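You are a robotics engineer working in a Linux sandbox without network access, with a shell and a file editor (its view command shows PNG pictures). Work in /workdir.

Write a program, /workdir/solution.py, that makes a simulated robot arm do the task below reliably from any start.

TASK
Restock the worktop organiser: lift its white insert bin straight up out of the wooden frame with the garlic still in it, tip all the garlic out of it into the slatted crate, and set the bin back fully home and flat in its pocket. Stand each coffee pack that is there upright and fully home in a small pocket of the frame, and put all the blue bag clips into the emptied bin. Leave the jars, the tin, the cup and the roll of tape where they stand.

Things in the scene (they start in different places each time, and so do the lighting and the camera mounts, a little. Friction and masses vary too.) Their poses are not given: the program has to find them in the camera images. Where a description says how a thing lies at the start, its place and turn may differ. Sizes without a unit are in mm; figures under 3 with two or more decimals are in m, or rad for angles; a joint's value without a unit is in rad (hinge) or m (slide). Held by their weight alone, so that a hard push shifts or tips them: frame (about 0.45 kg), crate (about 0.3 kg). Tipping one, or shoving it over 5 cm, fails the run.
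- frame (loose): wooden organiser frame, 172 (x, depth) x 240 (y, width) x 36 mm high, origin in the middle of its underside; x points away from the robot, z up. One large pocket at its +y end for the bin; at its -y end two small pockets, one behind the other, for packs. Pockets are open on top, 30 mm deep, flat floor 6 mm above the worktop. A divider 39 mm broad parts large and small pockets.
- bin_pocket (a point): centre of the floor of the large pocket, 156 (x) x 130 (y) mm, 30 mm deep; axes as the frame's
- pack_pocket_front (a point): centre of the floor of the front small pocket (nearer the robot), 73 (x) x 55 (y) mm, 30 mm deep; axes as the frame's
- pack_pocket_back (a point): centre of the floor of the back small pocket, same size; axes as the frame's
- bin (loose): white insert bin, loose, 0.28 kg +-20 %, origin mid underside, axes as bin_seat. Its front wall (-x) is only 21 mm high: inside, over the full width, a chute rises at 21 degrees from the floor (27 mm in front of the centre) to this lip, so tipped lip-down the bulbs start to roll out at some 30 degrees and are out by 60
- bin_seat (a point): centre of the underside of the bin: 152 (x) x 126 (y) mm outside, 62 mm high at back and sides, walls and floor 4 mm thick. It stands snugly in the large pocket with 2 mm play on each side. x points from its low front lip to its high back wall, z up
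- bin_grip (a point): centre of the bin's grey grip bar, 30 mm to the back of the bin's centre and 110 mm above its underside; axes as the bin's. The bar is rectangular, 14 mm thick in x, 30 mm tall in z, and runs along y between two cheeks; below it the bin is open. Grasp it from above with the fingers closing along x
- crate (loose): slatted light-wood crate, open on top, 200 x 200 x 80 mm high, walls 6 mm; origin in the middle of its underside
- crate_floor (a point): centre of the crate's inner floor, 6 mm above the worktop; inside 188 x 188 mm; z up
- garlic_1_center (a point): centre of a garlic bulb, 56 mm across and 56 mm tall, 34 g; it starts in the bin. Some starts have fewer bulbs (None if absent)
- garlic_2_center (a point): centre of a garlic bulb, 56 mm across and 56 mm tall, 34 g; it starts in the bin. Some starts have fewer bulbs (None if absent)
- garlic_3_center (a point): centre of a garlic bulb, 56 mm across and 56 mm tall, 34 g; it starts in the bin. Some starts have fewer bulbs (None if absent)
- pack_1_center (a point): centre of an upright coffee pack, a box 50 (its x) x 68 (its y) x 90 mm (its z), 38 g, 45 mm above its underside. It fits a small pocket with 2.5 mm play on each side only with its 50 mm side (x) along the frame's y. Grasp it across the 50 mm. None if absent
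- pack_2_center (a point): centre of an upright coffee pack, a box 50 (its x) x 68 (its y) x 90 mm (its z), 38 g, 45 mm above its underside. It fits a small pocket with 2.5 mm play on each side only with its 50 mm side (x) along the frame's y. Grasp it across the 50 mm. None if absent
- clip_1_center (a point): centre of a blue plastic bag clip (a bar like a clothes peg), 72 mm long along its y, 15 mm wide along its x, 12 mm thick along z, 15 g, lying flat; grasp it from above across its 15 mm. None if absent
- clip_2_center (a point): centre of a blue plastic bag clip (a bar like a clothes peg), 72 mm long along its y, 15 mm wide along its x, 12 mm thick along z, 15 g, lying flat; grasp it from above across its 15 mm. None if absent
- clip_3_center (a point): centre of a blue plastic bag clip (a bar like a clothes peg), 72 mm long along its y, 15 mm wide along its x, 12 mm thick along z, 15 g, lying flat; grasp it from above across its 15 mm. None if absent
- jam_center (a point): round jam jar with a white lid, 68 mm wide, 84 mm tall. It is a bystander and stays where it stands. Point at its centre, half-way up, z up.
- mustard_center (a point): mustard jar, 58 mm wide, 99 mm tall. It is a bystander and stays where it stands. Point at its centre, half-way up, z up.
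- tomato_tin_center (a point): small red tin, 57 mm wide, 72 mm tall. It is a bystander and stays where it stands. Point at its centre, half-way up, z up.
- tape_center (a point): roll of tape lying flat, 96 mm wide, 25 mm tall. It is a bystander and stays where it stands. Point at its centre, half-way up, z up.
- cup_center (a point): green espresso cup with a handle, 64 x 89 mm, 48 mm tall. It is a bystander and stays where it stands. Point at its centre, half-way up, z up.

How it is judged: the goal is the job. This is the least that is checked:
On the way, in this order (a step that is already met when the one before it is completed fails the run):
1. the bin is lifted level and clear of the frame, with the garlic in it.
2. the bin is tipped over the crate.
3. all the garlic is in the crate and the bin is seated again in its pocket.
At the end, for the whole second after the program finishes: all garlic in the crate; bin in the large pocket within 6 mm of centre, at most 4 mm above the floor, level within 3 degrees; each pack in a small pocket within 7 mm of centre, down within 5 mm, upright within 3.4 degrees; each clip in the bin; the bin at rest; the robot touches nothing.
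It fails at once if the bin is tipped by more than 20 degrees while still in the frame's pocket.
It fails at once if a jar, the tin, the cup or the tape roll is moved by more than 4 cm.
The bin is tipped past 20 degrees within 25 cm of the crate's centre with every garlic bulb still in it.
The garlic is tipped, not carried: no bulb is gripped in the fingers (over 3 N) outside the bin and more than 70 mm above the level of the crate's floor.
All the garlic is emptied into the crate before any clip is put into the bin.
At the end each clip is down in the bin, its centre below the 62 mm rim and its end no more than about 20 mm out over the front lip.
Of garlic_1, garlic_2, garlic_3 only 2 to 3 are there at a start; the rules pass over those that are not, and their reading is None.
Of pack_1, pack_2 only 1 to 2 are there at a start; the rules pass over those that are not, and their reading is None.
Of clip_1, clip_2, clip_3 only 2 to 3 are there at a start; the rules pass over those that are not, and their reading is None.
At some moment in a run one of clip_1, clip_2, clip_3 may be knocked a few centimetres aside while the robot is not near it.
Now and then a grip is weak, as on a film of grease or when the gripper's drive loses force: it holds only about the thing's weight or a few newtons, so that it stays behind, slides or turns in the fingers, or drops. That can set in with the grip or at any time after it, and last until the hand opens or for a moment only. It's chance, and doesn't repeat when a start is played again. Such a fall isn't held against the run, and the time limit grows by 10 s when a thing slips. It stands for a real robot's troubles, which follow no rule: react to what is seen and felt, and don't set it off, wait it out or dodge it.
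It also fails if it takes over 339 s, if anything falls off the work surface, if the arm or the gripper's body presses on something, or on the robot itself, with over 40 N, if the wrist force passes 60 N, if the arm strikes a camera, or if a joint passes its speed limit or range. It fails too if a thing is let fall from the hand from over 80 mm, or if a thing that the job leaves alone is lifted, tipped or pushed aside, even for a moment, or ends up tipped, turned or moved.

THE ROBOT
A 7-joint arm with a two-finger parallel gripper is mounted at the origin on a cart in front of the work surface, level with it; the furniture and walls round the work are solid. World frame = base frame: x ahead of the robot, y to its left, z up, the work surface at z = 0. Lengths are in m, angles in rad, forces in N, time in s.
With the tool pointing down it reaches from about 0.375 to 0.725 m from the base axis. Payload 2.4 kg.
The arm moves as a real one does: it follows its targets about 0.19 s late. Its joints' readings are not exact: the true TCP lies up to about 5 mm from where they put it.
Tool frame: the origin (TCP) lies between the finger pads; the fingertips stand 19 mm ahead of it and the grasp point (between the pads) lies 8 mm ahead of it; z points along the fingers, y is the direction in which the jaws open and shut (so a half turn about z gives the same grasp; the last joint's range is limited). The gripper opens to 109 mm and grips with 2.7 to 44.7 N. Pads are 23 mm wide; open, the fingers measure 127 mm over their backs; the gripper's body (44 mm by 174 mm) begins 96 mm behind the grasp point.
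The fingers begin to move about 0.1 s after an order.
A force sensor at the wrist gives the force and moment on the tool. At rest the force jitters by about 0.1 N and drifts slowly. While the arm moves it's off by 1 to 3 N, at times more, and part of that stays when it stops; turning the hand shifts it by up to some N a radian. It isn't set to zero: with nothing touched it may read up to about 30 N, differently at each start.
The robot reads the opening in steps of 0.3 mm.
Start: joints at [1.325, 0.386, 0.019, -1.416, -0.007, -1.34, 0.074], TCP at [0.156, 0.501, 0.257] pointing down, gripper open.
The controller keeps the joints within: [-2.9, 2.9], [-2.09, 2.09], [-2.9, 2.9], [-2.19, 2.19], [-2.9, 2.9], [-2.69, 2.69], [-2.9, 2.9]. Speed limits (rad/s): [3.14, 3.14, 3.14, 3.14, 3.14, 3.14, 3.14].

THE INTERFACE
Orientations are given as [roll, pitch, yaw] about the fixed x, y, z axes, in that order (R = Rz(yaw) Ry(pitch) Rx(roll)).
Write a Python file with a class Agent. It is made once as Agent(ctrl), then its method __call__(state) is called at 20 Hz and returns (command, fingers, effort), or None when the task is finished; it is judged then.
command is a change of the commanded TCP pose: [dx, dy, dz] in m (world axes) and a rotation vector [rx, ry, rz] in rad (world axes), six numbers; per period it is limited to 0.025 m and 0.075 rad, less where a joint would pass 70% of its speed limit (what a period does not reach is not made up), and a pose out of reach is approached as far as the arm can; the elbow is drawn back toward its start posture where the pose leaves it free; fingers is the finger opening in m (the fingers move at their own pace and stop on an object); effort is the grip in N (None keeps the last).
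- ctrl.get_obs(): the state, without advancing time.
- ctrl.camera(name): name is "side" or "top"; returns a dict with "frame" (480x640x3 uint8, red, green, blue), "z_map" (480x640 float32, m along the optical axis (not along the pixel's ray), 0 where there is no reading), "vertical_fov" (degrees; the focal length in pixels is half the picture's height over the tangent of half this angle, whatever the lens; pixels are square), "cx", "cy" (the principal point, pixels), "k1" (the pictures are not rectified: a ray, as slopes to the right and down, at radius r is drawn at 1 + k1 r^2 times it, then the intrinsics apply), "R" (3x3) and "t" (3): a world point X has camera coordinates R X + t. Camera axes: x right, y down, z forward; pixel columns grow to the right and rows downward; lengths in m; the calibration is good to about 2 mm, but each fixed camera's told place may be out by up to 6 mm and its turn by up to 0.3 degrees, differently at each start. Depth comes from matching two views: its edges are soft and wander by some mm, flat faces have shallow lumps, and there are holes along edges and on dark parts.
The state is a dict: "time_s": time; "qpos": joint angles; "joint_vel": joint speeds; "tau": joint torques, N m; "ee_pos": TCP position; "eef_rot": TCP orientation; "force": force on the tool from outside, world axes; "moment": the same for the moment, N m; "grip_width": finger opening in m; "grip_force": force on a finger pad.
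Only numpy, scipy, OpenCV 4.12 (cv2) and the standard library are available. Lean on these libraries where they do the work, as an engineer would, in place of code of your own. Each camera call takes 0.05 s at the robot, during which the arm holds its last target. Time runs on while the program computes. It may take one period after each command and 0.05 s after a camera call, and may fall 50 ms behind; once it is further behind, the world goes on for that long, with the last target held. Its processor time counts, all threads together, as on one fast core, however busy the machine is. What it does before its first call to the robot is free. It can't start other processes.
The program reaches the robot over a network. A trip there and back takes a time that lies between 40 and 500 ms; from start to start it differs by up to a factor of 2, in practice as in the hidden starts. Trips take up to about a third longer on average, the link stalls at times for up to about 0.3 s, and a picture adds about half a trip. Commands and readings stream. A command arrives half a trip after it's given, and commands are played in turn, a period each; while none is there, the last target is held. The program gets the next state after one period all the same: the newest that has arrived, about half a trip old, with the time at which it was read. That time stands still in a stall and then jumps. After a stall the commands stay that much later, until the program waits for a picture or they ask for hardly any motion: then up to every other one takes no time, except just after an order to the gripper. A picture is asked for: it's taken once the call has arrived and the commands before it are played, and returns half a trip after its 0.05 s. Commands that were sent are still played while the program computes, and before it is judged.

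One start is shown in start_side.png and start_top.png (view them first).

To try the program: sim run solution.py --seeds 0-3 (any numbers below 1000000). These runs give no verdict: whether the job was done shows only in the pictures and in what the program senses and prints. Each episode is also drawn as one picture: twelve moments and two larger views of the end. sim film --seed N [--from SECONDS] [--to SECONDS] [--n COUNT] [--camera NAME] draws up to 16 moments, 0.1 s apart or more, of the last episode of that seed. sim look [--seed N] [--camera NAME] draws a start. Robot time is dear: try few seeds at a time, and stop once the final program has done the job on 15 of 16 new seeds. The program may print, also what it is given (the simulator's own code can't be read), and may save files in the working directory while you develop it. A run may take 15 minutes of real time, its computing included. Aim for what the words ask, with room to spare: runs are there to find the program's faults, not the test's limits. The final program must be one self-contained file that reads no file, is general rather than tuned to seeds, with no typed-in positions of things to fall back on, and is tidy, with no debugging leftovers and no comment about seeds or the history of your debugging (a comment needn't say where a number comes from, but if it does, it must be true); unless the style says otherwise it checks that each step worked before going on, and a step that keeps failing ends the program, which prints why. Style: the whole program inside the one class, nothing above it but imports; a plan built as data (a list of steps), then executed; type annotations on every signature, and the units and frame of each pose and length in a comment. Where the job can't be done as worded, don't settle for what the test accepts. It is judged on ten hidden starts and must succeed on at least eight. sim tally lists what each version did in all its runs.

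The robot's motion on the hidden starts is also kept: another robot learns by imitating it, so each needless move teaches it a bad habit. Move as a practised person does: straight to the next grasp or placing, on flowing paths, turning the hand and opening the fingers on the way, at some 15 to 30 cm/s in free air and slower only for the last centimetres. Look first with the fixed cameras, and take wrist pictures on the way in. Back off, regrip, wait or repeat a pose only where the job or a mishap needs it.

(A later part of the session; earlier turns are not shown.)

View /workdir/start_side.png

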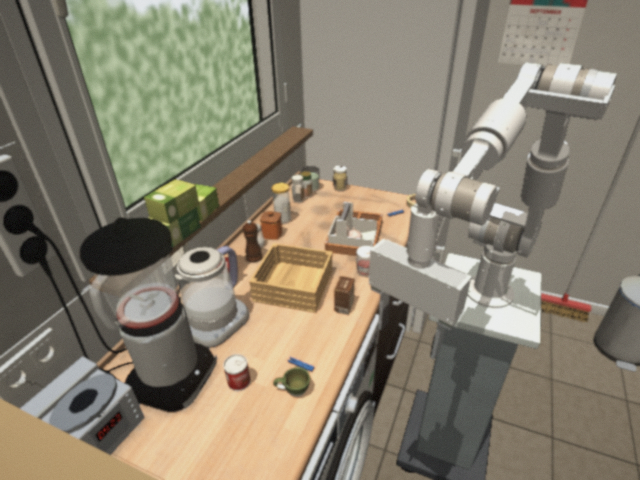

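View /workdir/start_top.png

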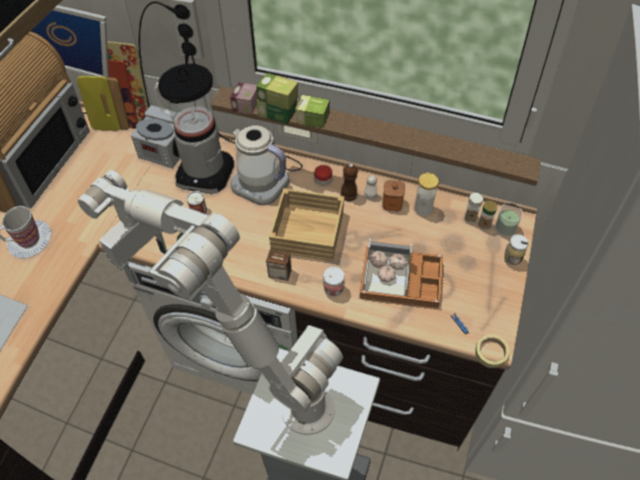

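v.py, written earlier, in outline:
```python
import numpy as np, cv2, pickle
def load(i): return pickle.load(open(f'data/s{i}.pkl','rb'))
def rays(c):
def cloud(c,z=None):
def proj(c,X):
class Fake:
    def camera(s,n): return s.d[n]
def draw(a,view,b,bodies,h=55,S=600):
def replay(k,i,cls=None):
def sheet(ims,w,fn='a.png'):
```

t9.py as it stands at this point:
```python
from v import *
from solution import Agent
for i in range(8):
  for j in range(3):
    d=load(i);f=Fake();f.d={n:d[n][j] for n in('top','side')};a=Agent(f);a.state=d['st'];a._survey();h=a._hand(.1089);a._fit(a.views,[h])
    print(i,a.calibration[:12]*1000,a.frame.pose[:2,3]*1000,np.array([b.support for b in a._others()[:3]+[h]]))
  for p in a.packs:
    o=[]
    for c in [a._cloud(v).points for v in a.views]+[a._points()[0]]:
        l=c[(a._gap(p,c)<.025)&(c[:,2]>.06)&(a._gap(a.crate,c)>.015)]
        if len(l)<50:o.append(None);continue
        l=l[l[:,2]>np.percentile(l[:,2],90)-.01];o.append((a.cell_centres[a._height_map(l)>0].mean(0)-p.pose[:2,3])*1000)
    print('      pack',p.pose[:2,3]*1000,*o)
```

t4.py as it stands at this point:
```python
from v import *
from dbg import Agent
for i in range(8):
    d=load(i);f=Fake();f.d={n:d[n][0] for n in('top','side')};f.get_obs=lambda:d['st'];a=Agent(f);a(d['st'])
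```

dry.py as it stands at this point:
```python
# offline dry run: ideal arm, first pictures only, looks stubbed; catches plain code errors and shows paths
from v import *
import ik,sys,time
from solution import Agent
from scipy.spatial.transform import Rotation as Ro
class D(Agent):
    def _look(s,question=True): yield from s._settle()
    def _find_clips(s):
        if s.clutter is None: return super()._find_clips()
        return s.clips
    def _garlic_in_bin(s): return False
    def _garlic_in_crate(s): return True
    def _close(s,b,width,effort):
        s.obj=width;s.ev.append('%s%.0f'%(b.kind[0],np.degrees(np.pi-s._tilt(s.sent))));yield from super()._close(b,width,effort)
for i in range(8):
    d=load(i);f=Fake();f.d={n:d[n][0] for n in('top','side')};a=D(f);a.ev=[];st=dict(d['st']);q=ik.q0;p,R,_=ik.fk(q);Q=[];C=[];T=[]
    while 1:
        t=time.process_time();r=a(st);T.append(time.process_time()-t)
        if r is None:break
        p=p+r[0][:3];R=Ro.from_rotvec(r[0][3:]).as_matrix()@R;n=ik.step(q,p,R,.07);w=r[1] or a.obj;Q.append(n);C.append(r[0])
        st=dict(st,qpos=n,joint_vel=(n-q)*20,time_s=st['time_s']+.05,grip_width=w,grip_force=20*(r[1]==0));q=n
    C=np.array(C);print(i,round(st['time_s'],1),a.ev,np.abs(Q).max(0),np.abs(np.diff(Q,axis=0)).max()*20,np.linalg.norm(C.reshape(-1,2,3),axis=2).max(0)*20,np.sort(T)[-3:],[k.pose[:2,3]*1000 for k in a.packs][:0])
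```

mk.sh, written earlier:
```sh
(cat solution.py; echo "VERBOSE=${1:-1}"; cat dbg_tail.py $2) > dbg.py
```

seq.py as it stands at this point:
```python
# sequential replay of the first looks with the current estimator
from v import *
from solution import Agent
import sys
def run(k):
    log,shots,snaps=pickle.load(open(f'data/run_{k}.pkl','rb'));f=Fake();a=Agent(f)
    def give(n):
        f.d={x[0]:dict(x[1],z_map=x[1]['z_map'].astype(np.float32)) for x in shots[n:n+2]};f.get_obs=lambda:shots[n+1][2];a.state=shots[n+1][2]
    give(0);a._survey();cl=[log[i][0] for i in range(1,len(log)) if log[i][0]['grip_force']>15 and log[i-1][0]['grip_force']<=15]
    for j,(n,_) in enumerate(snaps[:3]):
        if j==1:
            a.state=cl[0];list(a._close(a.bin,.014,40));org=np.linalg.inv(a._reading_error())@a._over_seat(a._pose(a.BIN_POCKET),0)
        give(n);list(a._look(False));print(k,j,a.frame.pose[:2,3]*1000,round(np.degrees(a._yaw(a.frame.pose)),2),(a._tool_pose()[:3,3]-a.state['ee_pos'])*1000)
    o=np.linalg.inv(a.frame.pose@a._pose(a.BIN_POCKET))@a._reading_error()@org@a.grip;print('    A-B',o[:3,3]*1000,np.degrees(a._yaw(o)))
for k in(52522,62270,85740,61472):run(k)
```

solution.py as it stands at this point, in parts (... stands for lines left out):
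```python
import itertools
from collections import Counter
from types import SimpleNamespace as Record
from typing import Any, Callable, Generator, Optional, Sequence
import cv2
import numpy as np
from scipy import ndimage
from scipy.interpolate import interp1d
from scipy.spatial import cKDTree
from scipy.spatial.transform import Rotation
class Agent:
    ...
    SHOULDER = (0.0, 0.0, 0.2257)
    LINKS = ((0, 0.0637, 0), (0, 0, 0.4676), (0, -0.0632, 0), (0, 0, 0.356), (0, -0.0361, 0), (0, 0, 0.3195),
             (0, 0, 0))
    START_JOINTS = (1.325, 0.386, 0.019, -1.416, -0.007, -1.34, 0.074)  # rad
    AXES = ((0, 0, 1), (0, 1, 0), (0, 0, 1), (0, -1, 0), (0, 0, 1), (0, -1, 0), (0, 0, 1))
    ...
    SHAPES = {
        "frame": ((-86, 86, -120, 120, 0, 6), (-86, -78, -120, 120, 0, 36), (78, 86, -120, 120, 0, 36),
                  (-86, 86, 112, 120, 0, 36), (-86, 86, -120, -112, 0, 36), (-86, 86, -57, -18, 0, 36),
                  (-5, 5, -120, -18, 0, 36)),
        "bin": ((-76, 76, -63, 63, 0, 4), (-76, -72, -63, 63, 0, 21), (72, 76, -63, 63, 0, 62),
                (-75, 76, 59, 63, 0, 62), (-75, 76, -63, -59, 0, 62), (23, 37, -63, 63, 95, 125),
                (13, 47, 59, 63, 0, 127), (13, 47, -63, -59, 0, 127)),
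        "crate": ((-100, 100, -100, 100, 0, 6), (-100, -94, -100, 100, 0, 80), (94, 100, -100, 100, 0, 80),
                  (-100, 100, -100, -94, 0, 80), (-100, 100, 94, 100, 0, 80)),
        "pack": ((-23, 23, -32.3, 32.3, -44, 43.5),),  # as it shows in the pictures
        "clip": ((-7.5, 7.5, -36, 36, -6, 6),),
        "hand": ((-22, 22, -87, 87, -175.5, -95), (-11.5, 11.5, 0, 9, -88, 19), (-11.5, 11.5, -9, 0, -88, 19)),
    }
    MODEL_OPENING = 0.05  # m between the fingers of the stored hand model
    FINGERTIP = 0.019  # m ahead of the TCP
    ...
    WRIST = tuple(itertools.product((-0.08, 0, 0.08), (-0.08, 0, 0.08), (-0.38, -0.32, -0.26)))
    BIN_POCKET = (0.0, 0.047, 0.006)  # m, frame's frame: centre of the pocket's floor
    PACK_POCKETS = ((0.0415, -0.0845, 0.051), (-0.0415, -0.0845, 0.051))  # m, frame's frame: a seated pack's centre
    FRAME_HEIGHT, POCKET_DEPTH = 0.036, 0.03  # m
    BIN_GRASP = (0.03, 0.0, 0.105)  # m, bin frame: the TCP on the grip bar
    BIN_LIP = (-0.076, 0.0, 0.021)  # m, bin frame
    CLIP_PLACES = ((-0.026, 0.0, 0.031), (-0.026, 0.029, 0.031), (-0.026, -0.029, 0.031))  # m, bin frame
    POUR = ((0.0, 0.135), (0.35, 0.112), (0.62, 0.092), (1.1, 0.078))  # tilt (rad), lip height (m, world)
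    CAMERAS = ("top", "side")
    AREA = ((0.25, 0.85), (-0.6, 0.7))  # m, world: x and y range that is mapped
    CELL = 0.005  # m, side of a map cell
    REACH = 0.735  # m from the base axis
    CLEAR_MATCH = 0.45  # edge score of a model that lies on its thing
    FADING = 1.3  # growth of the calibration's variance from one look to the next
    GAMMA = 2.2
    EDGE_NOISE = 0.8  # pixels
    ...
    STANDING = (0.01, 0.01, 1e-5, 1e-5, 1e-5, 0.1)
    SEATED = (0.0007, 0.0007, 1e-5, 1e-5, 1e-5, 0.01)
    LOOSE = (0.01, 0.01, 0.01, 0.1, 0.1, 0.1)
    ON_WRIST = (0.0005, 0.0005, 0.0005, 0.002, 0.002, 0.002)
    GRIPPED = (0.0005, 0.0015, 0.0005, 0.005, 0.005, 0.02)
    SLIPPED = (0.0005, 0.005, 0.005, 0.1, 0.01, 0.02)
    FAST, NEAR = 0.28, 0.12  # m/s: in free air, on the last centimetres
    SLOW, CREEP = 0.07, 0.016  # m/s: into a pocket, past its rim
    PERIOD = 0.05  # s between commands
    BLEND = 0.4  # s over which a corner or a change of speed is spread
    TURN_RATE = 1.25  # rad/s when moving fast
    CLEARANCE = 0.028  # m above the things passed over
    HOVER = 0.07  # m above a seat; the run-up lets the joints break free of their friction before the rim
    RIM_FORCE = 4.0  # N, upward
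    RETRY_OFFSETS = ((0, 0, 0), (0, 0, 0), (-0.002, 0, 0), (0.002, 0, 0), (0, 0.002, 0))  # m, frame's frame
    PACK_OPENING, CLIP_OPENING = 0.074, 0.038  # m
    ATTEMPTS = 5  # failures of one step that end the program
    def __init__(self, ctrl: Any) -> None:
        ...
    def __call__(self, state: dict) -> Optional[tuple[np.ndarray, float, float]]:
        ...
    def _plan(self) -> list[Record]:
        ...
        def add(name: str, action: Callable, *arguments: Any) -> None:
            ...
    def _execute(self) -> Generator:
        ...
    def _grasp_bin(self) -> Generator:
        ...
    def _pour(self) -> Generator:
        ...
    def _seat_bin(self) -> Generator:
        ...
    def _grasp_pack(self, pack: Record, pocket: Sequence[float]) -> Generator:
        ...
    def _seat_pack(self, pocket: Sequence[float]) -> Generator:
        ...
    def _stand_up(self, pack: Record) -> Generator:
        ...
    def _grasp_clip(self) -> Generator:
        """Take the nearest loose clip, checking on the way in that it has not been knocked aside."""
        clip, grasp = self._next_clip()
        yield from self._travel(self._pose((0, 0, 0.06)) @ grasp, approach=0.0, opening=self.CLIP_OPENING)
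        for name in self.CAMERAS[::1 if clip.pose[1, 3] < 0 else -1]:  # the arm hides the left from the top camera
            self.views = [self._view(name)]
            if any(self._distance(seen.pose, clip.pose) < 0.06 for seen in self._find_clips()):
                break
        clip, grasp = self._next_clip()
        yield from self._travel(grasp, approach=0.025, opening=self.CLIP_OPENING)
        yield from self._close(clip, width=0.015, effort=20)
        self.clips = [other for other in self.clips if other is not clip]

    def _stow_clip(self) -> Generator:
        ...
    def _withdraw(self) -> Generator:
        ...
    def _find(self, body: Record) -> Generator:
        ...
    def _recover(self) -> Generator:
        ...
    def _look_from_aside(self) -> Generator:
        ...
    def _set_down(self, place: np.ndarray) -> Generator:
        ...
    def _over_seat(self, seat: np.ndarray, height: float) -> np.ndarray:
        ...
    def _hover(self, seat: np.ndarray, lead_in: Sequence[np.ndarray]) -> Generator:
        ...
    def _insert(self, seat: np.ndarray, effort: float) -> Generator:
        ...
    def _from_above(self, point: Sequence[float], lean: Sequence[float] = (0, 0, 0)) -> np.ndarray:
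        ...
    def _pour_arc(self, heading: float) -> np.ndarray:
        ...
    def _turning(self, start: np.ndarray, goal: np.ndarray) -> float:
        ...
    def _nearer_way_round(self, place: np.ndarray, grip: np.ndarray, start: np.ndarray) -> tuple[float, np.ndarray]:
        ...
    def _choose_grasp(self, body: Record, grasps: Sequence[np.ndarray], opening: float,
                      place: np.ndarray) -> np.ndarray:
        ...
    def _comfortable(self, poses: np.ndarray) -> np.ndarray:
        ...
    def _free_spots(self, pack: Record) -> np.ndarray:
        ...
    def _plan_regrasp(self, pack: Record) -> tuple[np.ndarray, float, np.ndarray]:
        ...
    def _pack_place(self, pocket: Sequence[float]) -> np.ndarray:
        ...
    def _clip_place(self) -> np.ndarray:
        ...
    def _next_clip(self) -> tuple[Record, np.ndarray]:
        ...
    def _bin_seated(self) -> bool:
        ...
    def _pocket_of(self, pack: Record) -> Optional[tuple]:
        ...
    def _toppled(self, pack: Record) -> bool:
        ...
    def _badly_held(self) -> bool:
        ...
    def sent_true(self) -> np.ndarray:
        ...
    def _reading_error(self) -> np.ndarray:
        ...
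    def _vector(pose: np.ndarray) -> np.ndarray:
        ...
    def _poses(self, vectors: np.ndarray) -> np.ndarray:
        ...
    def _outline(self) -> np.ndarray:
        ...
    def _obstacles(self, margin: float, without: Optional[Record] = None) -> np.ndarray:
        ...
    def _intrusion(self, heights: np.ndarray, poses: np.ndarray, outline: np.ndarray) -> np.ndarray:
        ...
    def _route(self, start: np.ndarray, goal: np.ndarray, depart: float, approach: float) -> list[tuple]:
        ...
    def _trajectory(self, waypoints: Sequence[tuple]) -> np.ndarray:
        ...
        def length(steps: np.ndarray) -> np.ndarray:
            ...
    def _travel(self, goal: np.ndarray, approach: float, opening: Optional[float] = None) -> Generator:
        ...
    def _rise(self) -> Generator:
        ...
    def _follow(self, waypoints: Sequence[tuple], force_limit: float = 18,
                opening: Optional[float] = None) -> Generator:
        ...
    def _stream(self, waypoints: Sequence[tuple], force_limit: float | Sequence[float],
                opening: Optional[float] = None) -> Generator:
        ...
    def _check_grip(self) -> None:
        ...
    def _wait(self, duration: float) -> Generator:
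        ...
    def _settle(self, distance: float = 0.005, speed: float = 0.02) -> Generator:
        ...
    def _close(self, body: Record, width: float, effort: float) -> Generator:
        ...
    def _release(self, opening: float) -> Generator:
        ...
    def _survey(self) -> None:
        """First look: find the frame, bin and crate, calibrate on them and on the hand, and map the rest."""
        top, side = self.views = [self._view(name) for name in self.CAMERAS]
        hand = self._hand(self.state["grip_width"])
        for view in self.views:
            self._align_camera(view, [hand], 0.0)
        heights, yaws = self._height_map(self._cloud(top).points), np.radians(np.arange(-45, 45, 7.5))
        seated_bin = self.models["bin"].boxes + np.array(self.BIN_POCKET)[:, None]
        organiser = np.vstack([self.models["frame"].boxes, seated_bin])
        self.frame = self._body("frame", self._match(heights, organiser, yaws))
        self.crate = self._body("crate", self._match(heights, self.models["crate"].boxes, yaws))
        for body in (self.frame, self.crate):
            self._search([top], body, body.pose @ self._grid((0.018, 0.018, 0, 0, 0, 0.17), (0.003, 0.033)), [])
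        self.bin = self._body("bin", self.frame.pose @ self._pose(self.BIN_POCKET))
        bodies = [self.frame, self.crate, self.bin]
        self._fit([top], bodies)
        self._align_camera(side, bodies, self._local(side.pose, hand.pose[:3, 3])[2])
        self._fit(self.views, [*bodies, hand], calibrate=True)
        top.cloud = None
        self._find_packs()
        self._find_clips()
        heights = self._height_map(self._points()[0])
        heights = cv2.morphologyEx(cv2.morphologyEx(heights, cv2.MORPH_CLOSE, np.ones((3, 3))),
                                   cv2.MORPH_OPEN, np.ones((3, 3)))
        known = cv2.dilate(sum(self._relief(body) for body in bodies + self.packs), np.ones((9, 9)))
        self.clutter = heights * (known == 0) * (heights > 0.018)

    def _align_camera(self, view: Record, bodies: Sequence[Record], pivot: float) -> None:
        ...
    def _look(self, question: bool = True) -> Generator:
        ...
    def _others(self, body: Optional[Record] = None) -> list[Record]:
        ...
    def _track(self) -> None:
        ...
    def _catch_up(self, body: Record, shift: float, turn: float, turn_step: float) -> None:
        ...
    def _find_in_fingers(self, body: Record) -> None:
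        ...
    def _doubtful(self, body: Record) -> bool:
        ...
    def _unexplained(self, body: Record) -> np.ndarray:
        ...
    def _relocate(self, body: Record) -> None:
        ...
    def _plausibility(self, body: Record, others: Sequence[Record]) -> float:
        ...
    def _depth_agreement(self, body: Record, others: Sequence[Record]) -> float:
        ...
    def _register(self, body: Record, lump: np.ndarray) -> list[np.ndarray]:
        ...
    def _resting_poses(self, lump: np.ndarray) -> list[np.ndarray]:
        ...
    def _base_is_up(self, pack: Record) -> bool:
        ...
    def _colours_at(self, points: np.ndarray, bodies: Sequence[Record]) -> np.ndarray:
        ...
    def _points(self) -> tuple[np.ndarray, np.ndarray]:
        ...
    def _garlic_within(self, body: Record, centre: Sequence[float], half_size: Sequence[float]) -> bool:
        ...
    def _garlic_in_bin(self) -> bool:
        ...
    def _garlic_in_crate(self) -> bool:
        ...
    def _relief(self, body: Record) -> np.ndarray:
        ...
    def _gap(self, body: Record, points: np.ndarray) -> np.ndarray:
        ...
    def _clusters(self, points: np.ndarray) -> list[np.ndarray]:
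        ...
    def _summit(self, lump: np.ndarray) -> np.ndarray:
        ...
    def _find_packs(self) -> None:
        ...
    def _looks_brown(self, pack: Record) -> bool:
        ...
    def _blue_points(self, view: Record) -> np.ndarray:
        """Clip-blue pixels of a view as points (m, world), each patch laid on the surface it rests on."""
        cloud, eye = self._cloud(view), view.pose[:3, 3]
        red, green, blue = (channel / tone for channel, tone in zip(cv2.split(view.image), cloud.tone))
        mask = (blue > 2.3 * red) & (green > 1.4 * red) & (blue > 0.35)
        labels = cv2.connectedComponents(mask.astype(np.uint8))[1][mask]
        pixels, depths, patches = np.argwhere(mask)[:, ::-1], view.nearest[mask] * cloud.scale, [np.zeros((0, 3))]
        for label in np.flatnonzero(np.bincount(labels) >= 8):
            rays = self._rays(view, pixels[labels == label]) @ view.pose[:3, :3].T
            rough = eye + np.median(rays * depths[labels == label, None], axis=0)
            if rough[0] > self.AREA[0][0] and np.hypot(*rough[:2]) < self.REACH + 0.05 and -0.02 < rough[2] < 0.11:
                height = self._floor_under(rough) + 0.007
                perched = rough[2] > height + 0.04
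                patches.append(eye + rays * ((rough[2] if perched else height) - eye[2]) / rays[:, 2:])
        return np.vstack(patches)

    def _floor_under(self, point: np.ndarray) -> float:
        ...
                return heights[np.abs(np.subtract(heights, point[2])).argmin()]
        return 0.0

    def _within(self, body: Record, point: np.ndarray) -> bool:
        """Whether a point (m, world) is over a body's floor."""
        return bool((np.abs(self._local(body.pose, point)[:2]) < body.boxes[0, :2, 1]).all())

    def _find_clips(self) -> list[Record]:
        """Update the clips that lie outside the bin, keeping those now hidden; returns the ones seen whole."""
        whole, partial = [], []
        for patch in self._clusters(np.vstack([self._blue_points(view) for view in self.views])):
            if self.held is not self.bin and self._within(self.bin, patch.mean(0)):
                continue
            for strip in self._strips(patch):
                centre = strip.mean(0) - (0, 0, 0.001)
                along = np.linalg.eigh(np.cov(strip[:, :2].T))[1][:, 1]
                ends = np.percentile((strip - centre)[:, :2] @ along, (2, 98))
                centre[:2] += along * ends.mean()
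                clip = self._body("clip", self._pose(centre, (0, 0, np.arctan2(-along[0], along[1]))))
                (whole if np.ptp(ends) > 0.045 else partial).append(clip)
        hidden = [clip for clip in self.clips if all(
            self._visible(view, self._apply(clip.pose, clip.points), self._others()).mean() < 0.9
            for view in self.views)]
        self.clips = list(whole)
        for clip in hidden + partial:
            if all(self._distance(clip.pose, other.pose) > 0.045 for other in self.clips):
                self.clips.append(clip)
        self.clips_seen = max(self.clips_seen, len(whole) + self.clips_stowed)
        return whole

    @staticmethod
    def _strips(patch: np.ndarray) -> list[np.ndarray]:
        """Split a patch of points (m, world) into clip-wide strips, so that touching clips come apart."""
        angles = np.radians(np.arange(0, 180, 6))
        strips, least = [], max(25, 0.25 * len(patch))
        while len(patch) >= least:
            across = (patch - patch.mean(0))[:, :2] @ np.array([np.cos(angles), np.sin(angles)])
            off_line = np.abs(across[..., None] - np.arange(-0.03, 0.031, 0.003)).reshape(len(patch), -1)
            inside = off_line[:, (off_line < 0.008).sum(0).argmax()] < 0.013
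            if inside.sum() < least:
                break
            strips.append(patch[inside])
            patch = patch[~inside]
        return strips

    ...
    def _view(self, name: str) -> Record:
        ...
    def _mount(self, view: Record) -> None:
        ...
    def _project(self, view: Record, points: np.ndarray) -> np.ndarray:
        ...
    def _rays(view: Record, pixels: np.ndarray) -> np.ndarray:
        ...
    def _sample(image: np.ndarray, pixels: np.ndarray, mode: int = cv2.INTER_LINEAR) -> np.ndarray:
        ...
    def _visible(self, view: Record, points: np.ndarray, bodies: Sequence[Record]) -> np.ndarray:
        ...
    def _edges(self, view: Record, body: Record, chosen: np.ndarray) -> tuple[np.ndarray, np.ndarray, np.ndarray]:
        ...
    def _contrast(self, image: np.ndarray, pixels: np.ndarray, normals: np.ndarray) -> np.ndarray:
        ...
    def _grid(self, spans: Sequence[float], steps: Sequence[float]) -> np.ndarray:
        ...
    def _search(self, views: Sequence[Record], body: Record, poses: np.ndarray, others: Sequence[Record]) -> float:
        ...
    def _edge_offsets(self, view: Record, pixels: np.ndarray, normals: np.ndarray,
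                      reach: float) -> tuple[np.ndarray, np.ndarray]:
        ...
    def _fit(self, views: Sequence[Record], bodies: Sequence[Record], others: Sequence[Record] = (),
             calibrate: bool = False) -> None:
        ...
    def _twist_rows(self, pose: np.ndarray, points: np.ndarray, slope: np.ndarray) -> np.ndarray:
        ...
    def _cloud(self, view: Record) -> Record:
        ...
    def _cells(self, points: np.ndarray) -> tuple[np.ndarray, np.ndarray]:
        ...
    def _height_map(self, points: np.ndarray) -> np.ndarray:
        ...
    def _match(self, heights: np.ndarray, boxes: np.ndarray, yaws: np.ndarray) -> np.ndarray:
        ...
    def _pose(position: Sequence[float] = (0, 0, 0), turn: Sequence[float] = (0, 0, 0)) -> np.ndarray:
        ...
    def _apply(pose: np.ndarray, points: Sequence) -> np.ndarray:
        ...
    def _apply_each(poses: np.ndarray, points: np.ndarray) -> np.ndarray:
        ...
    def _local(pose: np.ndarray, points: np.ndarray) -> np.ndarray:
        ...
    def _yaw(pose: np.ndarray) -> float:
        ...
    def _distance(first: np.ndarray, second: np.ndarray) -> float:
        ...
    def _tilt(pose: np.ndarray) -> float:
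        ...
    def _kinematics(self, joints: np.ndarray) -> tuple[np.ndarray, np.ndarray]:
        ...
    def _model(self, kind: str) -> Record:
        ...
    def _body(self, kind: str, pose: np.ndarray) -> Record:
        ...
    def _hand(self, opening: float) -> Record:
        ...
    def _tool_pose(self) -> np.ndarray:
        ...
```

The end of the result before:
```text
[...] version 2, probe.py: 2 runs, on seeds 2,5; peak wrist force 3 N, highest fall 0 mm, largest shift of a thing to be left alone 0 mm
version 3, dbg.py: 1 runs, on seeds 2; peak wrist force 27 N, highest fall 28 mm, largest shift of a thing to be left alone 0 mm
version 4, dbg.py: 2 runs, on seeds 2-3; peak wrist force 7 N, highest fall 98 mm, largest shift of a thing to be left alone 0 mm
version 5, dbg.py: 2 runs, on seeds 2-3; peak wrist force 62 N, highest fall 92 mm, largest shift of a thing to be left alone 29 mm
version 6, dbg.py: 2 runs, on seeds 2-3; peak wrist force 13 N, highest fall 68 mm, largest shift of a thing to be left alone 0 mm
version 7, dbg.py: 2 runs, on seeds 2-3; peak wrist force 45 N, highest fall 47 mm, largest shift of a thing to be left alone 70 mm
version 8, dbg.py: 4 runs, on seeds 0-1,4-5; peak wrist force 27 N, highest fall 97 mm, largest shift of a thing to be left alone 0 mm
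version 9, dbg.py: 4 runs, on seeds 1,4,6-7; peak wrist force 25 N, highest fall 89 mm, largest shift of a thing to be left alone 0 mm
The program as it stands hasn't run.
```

```bash
cd /workdir && tail -6 solution.py; cat ed.py; ls -la data; sim --help; sim tally --help
```

View /workdir/start_top.png

```text
        hand.freedom, hand.on_arm = self.ON_WRIST, True
        return hand

    def _tool_pose(self) -> np.ndarray:
        """Best estimate of the true TCP pose."""
        return self._kinematics(self.state["qpos"] + self.calibration[12:])[0]
class Ed:
    def __enter__(s): s.t=open('/workdir/solution.py').read(); return s
    def __exit__(s,e,*a):
        if e is None: open('/workdir/solution.py','w').write(s.t)
    def r(s,a,b):
        assert s.t.count(a)==1,(s.t.count(a),a); s.t=s.t.replace(a,b)
    def f(s,name,new):
        import re
        a=s.t.index('    def %s('%name); m=re.search(r'\n\n    (def |@|# ---)',s.t[a:]); b=a+m.start()+1 if m else len(s.t)
        s.t=s.t[:a]+new.strip('\n')+'\n'+s.t[b:] if new.strip() else s.t[:a]+s.t[b+1:]
total 426908
drwxr-xr-x 2 agent agent     4096 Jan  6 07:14 .
drwxr-xr-x 4 agent agent     4096 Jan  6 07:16 ..
-rw-r--r-- 1 agent agent 38919888 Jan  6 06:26 probe_5190.pkl
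-rw-r--r-- 1 agent agent 38919888 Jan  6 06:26 probe_5790.pkl
-rw-r--r-- 1 agent agent 43772716 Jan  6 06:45 run_1.pkl
-rw-r--r-- 1 agent agent 19989230 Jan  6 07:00 run_51900.pkl
-rw-r--r-- 1 agent agent 21973830 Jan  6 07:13 run_52522.pkl
-rw-r--r-- 1 agent agent 14545647 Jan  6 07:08 run_57909.pkl
-rw-r--r-- 1 agent agent 14583850 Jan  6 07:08 run_60273.pkl
-rw-r--r-- 1 agent agent 36149737 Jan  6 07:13 run_61472.pkl
-rw-r--r-- 1 agent agent 46765670 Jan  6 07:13 run_62270.pkl
-rw-r--r-- 1 agent agent 20014599 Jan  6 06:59 run_63198.pkl
-rw-r--r-- 1 agent agent 38237664 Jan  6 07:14 run_85740.pkl
-rw-r--r-- 1 agent agent 12905105 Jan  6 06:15 s0.pkl
-rw-r--r-- 1 agent agent 12905105 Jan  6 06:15 s1.pkl
-rw-r--r-- 1 agent agent 12905105 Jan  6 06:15 s2.pkl
-rw-r--r-- 1 agent agent 12905105 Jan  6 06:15 s3.pkl
-rw-r--r-- 1 agent agent 12905105 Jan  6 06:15 s4.pkl
-rw-r--r-- 1 agent agent 12905105 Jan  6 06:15 s5.pkl
-rw-r--r-- 1 agent agent 12905105 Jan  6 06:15 s6.pkl
-rw-r--r-- 1 agent agent 12905105 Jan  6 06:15 s7.pkl
usage: sim [-h] {run,look,film,tally} ...

positional arguments:
  {run,look,film,tally}

options:
  -h, --help            show this help message and exit
usage: sim tally [-h] [program]

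positional arguments:
  program

options:
  -h, --help  show this help message and exit
```

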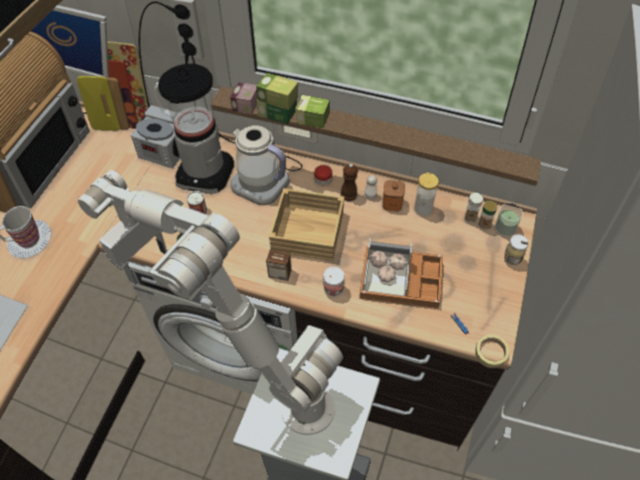

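```bash
cd /workdir && cp solution.py bak2.py && cat > e1.py <<'EOF'
from ed import Ed
with Ed() as e:
    e.r("mask = (blue > 2.3 * red) & (green > 1.4 * red) & (blue > 0.35)","mask = (blue > 1.9 * red) & (green > 1.25 * red) & (blue > red + 0.2)")
    e.r('''                height = self._floor_under(rough) + 0.007
                perched = rough[2] > height + 0.04
                patches.append(eye + rays * ((rough[2] if perched else height) - eye[2]) / rays[:, 2:])
''','''                floor = self._floor_under(rough)
                perched = rough[2] > floor + 0.047
                if floor > 0 or not perched:
                    patches.append(eye + rays * ((rough[2] if perched else floor + 0.007) - eye[2]) / rays[:, 2:])
''')
    e.f('_clusters','''
    def _clusters(self, points: np.ndarray, width: int = 1) -> list[np.ndarray]:
        """Points (m, world) grouped by the connected patches they cover on the map, each a width of cells across."""
        covered = np.zeros(self.cell_centres.shape[:2], np.uint8)
        covered[self._cells(points)] = 1
        count, labels = cv2.connectedComponents(cv2.dilate(covered, np.ones((width, width))))
        return [points[labels[self._cells(points)] == label] for label in range(1, count)]
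''')
    e.f('_find_clips','''
    def _find_clips(self) -> list[Record]:
        """Update the clips that lie outside the bin, keeping those now hidden; returns the ones that are certain."""
        certain, glimpsed = [], []
        for patch in self._clusters(np.vstack([self._blue_points(view) for view in self.views]), 2):
            if self.held is not self.bin and self._within(self.bin, patch.mean(0)):
                continue
            for strip in self._strips(patch):
                unmoved = [old for old in self.clips if (self._gap(old, strip) < 0.006).mean() > 0.85]
                clip = self._clip_on(strip)
                clip = next((old for old in unmoved if old.length > clip.length + 0.005), clip)
                (certain if clip.length > 0.05 else glimpsed).append(clip)
        hidden = [clip for clip in self.clips if all(
            self._visible(view, self._apply(clip.pose, clip.points), self._others()).mean() < 0.9
            for view in self.views)]
        self.clips = []
        for clips, apart in ((certain, 0.01), (hidden + glimpsed, 0.045)):
            for clip in clips:
                if all(self._distance(clip.pose, other.pose) > apart for other in self.clips):
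                    self.clips.append(clip)
        self.clips_seen = max(self.clips_seen, len(set(map(id, certain))) + self.clips_stowed)
        return certain

    def _clip_on(self, strip: np.ndarray) -> Record:
        """A clip laid on a strip of points (m, world); its length (m) is that of the part that shows."""
        centre = strip.mean(0) - (0, 0, 0.001)
        along = np.linalg.eigh(np.cov(strip[:, :2].T))[1][:, 1]
        ends = np.percentile((strip - centre)[:, :2] @ along, (2, 98))
        centre[:2] += along * ends.mean()
        clip = self._body("clip", self._pose(centre, (0, 0, np.arctan2(-along[0], along[1]))))
        clip.length = np.ptp(ends)
        return clip
''')
EOF
python3 e1.py && sh mk.sh && cat > t9.py <<'EOF'
from v import *
import solution,sys
# run clip finder on every recorded shot, using the nearest earlier snapshot
for k in sys.argv[1:]:
    D=pickle.load(open(f'data/run_{k}.pkl','rb'));log,shots,snaps=D
    print('==',k,len(shots),[n for n,_ in snaps])
    for j in range(2,len(shots)):
        i=max(i for i,(n,_) in enumerate(snaps) if n<=j)
        a=replay(D,i);n,r,st=shots[j];a.ctrl.d={n:dict(r,z_map=r['z_map'].astype(np.float32))};a.state=st
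        if j>snaps[i][0]+1 and a.held is not None: a.held=None
        a.clips=[];a.views=[a._view(n)];a._find_clips()
        print(j,n,'%.1f'%st['time_s'],(st['ee_pos']*1000).round(),[((c.pose[:3,3]*1000).round().tolist(),round(np.degrees(a._yaw(c.pose)))%180,round(c.length*1000)) for c in a.clips])
EOF
OMP_NUM_THREADS=1 python3 t9.py 62270 85740 61472 | sed 's/\.0//g'
```

```text
unused {'note'}
== 62270 26 [2, 4, 6, 8, 10, 12, 14, 16, 22]
2 top 3.8 [654. 226. 162.] [([402, 149, 6], 63, 61), ([395, 431, 6], 36, 62), ([430, -274, 6], 45, 58)]
3 side 3.9 [654. 226. 162.] [([401, 146, 6], 66, 58), ([399, 423, 6], 36, 47)]
4 top 10.3 [ 556. -133.  212.] [([405, 149, 6], 64, 62), ([394, 435, 6], 36, 51), ([433, -274, 6], 46, 57)]
5 side 10.5 [ 556. -133.  211.] [([403, 148, 6], 65, 56), ([401, 424, 6], 36, 47)]
6 top 14.4 [656. 227. 181.] [([404, 147, 6], 64, 60), ([398, 429, 6], 36, 61), ([434, -278, 6], 46, 57)]
7 side 14.6 [656. 227. 181.] [([404, 145, 6], 66, 60), ([401, 422, 6], 36, 47)]
8 top 24.5 [647.  96. 149.] [([398, 430, 6], 36, 62), ([434, -277, 6], 46, 57), ([413, 143, 6], 67, 41)]
9 side 24.7 [647.  96. 148.] [([405, 145, 6], 65, 60), ([402, 422, 6], 36, 47)]
10 top 32.3 [565. 109. 149.] [([405, 148, 6], 65, 57), ([398, 431, 6], 36, 62), ([434, -276, 6], 46, 57)]
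11 side 32.5 [564. 109. 149.] [([405, 146, 6], 64, 60), ([402, 423, 6], 36, 47)]
12 top 35.7 [563. 111. 200.] [([404, 149, 6], 65, 58), ([398, 431, 6], 36, 61), ([434, -275, 6], 45, 57)]
13 side 35.9 [563. 110. 201.] [([405, 147, 6], 64, 60), ([403, 423, 6], 35, 45)]
14 top 41.6 [386. 254. 213.] [([404, 149, 6], 65, 59), ([434, -276, 6], 46, 57)]
15 side 41.8 [386. 254. 213.] [([405, 147, 6], 64, 60), ([402, 424, 6], 36, 47)]
16 top 46 [551. 113. 149.] [([404, 150, 6], 65, 59), ([398, 432, 6], 35, 61), ([434, -275, 6], 46, 57)]
17 side 46.1 [552. 113. 149.] [([405, 147, 6], 64, 60), ([402, 425, 6], 36, 47)]
18 side 50.6 [404. 151.  89.] [([405, 149, 6], 64, 61), ([402, 425, 6], 35, 47)]
19 top 50.8 [403. 151.  84.] [([402, 150, 6], 62, 56), ([398, 433, 6], 36, 62), ([434, -275, 6], 45, 57)]
20 side 57.4 [396. 436.  88.] [([400, 428, 6], 35, 55)]
21 top 57.6 [397. 434.  84.] [([434, -275, 6], 46, 57)]
22 top 67.2 [601. 265. 200.] [([398, 433, 6], 36, 62)]
23 side 67.4 [600. 266. 200.] [([403, 425, 6], 36, 47)]
24 side 69.5 [397. 434.  89.] [([401, 427, 6], 36, 53)]
25 top 69.6 [397. 433.  85.] [([386, 450, 6], 40, 22)]
== 85740 21 [2, 4, 6, 8, 10, 12, 14, 17]
2 top 4.1 [628. 185. 162.] [([392, -310, 6], 47, 53)]
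3 side 4.3 [628. 184. 162.] [([352, 279, 6], 133, 64), ([393, -314, 6], 45, 55)]
4 top 11 [ 599. -216.  210.] [([392, -310, 6], 47, 53)]
5 side 11.1 [ 599. -215.  209.] [([353, 280, 6], 133, 64), ([395, -313, 6], 45, 55)]
6 top 15.6 [628. 185. 180.] [([392, -310, 6], 47, 53), ([346, 276, 6], 132, 47)]
7 side 15.8 [628. 186. 180.] [([351, 279, 6], 134, 64), ([394, -314, 6], 45, 55)]
8 top 19.1 [628. 185. 200.] [([392, -310, 6], 47, 53)]
9 side 19.4 [628. 185. 200.] [([352, 279, 6], 133, 63), ([395, -313, 6], 46, 55)]
10 top 21 [629. 194. 174.] [([392, -310, 6], 47, 53), ([352, 338, 6], 133, 46)]
11 side 21.2 [629. 195. 174.] [([360, 344, 6], 133, 64), ([394, -313, 6], 45, 55)]
12 top 30.2 [633.  62. 146.] [([392, -310, 6], 47, 53), ([352, 338, 6], 133, 46)]
13 side 30.4 [633.  62. 146.] [([360, 344, 6], 133, 64), ([394, -313, 6], 45, 55)]
14 top 41.6 [551.  66. 148.] [([392, -310, 6], 47, 53), ([352, 338, 6], 133, 46)]
15 side 41.8 [551.  66. 147.] [([360, 344, 6], 132, 64), ([394, -313, 6], 45, 55)]
16 side 46.4 [358. 346.  86.] [([360, 344, 6], 133, 64), ([395, -312, 6], 46, 55)]
17 top 52.4 [571. 196. 199.] [([392, -310, 6], 47, 53)]
18 side 52.6 [571. 196. 199.] [([394, -313, 6], 46, 55)]
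19 top 55.6 [ 394. -311.   87.] [([390, -308, 6], 47, 48)]
20 side 55.8 [ 394. -311.   83.] [([394, -312, 6], 46, 57)]
== 61472 20 [2, 4, 6, 8, 10, 15, 18]
2 top 4.9 [ 596. -139.  161.] [([385, 258, 6], 93, 59), ([389, -176, 6], 20, 63), ([523, 423, 6], 138, 53)]
3 side 5.1 [ 596. -139.  161.] [([520, 417, 6], 139, 62)]
4 top 10.5 [486. 128. 210.] [([384, 258, 6], 92, 61), ([389, -177, 6], 20, 63), ([523, 422, 6], 138, 53)]
5 side 10.8 [486. 128. 210.] [([520, 415, 6], 139, 63)]
6 top 14.2 [ 595. -140.  178.] [([386, 257, 6], 93, 59), ([390, -178, 6], 20, 63), ([524, 421, 6], 138, 53)]
7 side 14.4 [ 595. -140.  178.] [([521, 415, 6], 139, 61)]
8 top 22.3 [ 592. -274.  145.] [([385, 257, 6], 92, 60), ([390, -178, 6], 20, 63), ([524, 422, 6], 138, 53)]
9 side 22.6 [ 592. -274.  145.] [([520, 415, 6], 139, 63)]
10 top 33 [ 511. -265.  147.] [([385, 256, 6], 92, 60), ([391, -178, 6], 19, 63), ([473, 401, 6], 140, 48)]
11 side 33.3 [ 511. -265.  147.] [([383, 253, 6], 93, 60), ([470, 394, 6], 139, 61)]
12 top 37.6 [ 390. -176.   86.] [([385, 256, 6], 92, 60), ([390, -178, 6], 22, 61), ([473, 401, 6], 141, 48)]
13 side 44.4 [390. 256.  86.] [([383, 254, 6], 93, 62), ([470, 394, 6], 139, 61)]
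14 side 52.2 [470. 395.  85.] [([470, 394, 6], 139, 63)]
15 top 55.2 [470. 395. 198.] []
16 side 55.4 [470. 395. 198.] [([473, 391, 6], 140, 63)]
17 side 56.6 [473. 391.  85.] [([473, 392, 6], 140, 63)]
18 top 63.7 [ 536. -164.  198.] []
19 side 63.9 [ 536. -165.  198.] []
```

```bash
cd /workdir && python3 - <<'EOF'
from ed import Ed
with Ed() as e: e.r("clip.length > 0.05 else","clip.length > 0.044 else")
EOF
sh mk.sh && OMP_NUM_THREADS=1 python3 t4.py | sed 's/\[ */[/g; s/  */ /g; s/-0\. /0 /g' && OMP_NUM_THREADS=1 python3 dry.py
```

```text
unused {'note'}
survey 0.25 frame[558.5 198.9 0 ][0 0. -11.1]s0.70 crate[582.4 -142.1 0 ][0. 0. 5.2]s0.77 pack[501. -305.7 45. ][0 0. 84.3]s0.86 2 clips
survey 0.23 frame[515.4 -96.2 0. ][0. 0. 10.2]s0.71 crate[548.7 196.1 0 ][0. 0. -2.3]s0.54 pack[400.2 415.9 45. ][0. 0. 101.9]s0.70 2 clips
survey 0.26 frame[547.4 151.9 0 ][0 0 -9.4]s0.81 crate[559.2 -132.1 0 ][0 0. -10.4]s0.65 pack[391.4 -288.1 45. ][0 0 77.5]s0.83 pack[487.4 -368.8 45. ][0 0. 0.2]s0.88 3 clips
survey 0.25 frame[564.2 -187.8 0. ][0 0. 1.9]s0.77 crate[578.3 116.8 0. ][0 0. -7.7]s0.71 pack[381. -339. 45.][0 0 96.1]s0.84 pack[497.5 323.1 45. ][0 0 55.8]s0.83 3 clips
survey 0.25 frame[616. 184.9 0. ][0. 0. -9.7]s0.78 crate[552.1 -146.4 0 ][0. 0 -7.]s0.74 pack[442.6 -406.3 45. ][0. 0. 94.6]s0.82 pack[448.4 258.8 45. ][0 0. 29.2]s0.74 3 clips
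survey 0.25 frame[499.2 -126.9 0 ][0. 0. -4.9]s0.79 crate[536.6 188.4 0. ][0 0. -10.4]s0.69 pack[421.2 -378.9 45. ][0 0. 165.]s0.83 3 clips
survey 0.25 frame[595.6 137.3 0. ][0 0. -2.8]s0.69 crate[597.2 -228.5 0 ][0. 0. -3.8]s0.69 pack[460.3 370. 45. ][0. 0. 83.6]s0.84 pack[511.4 -454.4 45. ][0 0. 146.1]s0.84 2 clips
survey 0.26 frame[560.7 -185.3 0. ][0. 0 -6.]s0.78 crate[490.6 117.9 0. ][0 0. 7.7]s0.71 pack[365.2 -282.1 45. ][0. 0 62.4]s0.83 pack[358.8 340.5 45. ][0. 0 24.6]s0.82 3 clips
Done: garlic in the crate, bin seated, 1 pack(s) seated, 2 of 2 clips laid in the bin and none seen outside it.
0 31.8 ['b0', 'p0', 'c0', 'c0'] [1.32 0.96 0.76 1.76 0.59 1.42 1.06] 1.3230361198111336 [0.28 1.25] [0.01 0.01 0.25] []
Done: garlic in the crate, bin seated, 1 pack(s) seated, 2 of 2 clips laid in the bin and none seen outside it.
1 34.4 ['b0', 'p0', 'c0', 'c0'] [1.32 1.03 0.75 1.85 0.54 1.58 1.81] 1.3846701822776208 [0.28 1.25] [0.01 0.01 0.23] []
Done: garlic in the crate, bin seated, 2 pack(s) seated, 3 of 3 clips laid in the bin and none seen outside it.
2 46.6 ['b0', 'p0', 'p0', 'c0', 'c0', 'c0'] [1.36 0.97 0.9  1.89 0.75 1.36 2.  ] 1.5382339631217512 [0.28 1.25] [0.01 0.01 0.26] []
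Done: garlic in the crate, bin seated, 2 pack(s) seated, 3 of 3 clips laid in the bin and none seen outside it.
3 49.9 ['b0', 'p0', 'p0', 'c0', 'c0', 'c0'] [1.32 1.05 0.68 1.77 0.52 1.58 1.85] 1.3471081921928252 [0.28 1.25] [0.01 0.01 0.25] []
Done: garlic in the crate, bin seated, 2 pack(s) seated, 3 of 3 clips laid in the bin and none seen outside it.
4 47.7 ['b0', 'p0', 'p0', 'c0', 'c0', 'c0'] [1.32 0.97 0.79 1.94 0.58 1.48 1.96] 1.5408313025986464 [0.28 1.25] [0.01 0.01 0.25] []
Done: garlic in the crate, bin seated, 1 pack(s) seated, 3 of 3 clips laid in the bin and none seen outside it.
5 38.3 ['b0', 'p0', 'c0', 'c0', 'c0'] [1.32 0.96 0.79 1.8  0.59 1.4  2.04] 1.5544446781221555 [0.28 1.25] [0.01 0.01 0.24] []
Done: garlic in the crate, bin seated, 2 pack(s) seated, 2 of 2 clips laid in the bin and none seen outside it.
6 44.9 ['b0', 'p0', 'p0', 'c0', 'c0'] [1.32 1.01 0.74 1.94 0.57 1.61 1.78] 1.4360125982378114 [0.28 1.25] [0.01 0.01 0.25] []
Done: garlic in the crate, bin seated, 2 pack(s) seated, 3 of 3 clips laid in the bin and none seen outside it.
7 47.9 ['b0', 'p0', 'p0', 'c0', 'c0', 'c0'] [1.32 0.88 0.71 1.92 0.72 1.34 1.72] 1.6918884886802323 [0.28 1.25] [0.01 0.01 0.25] []
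```

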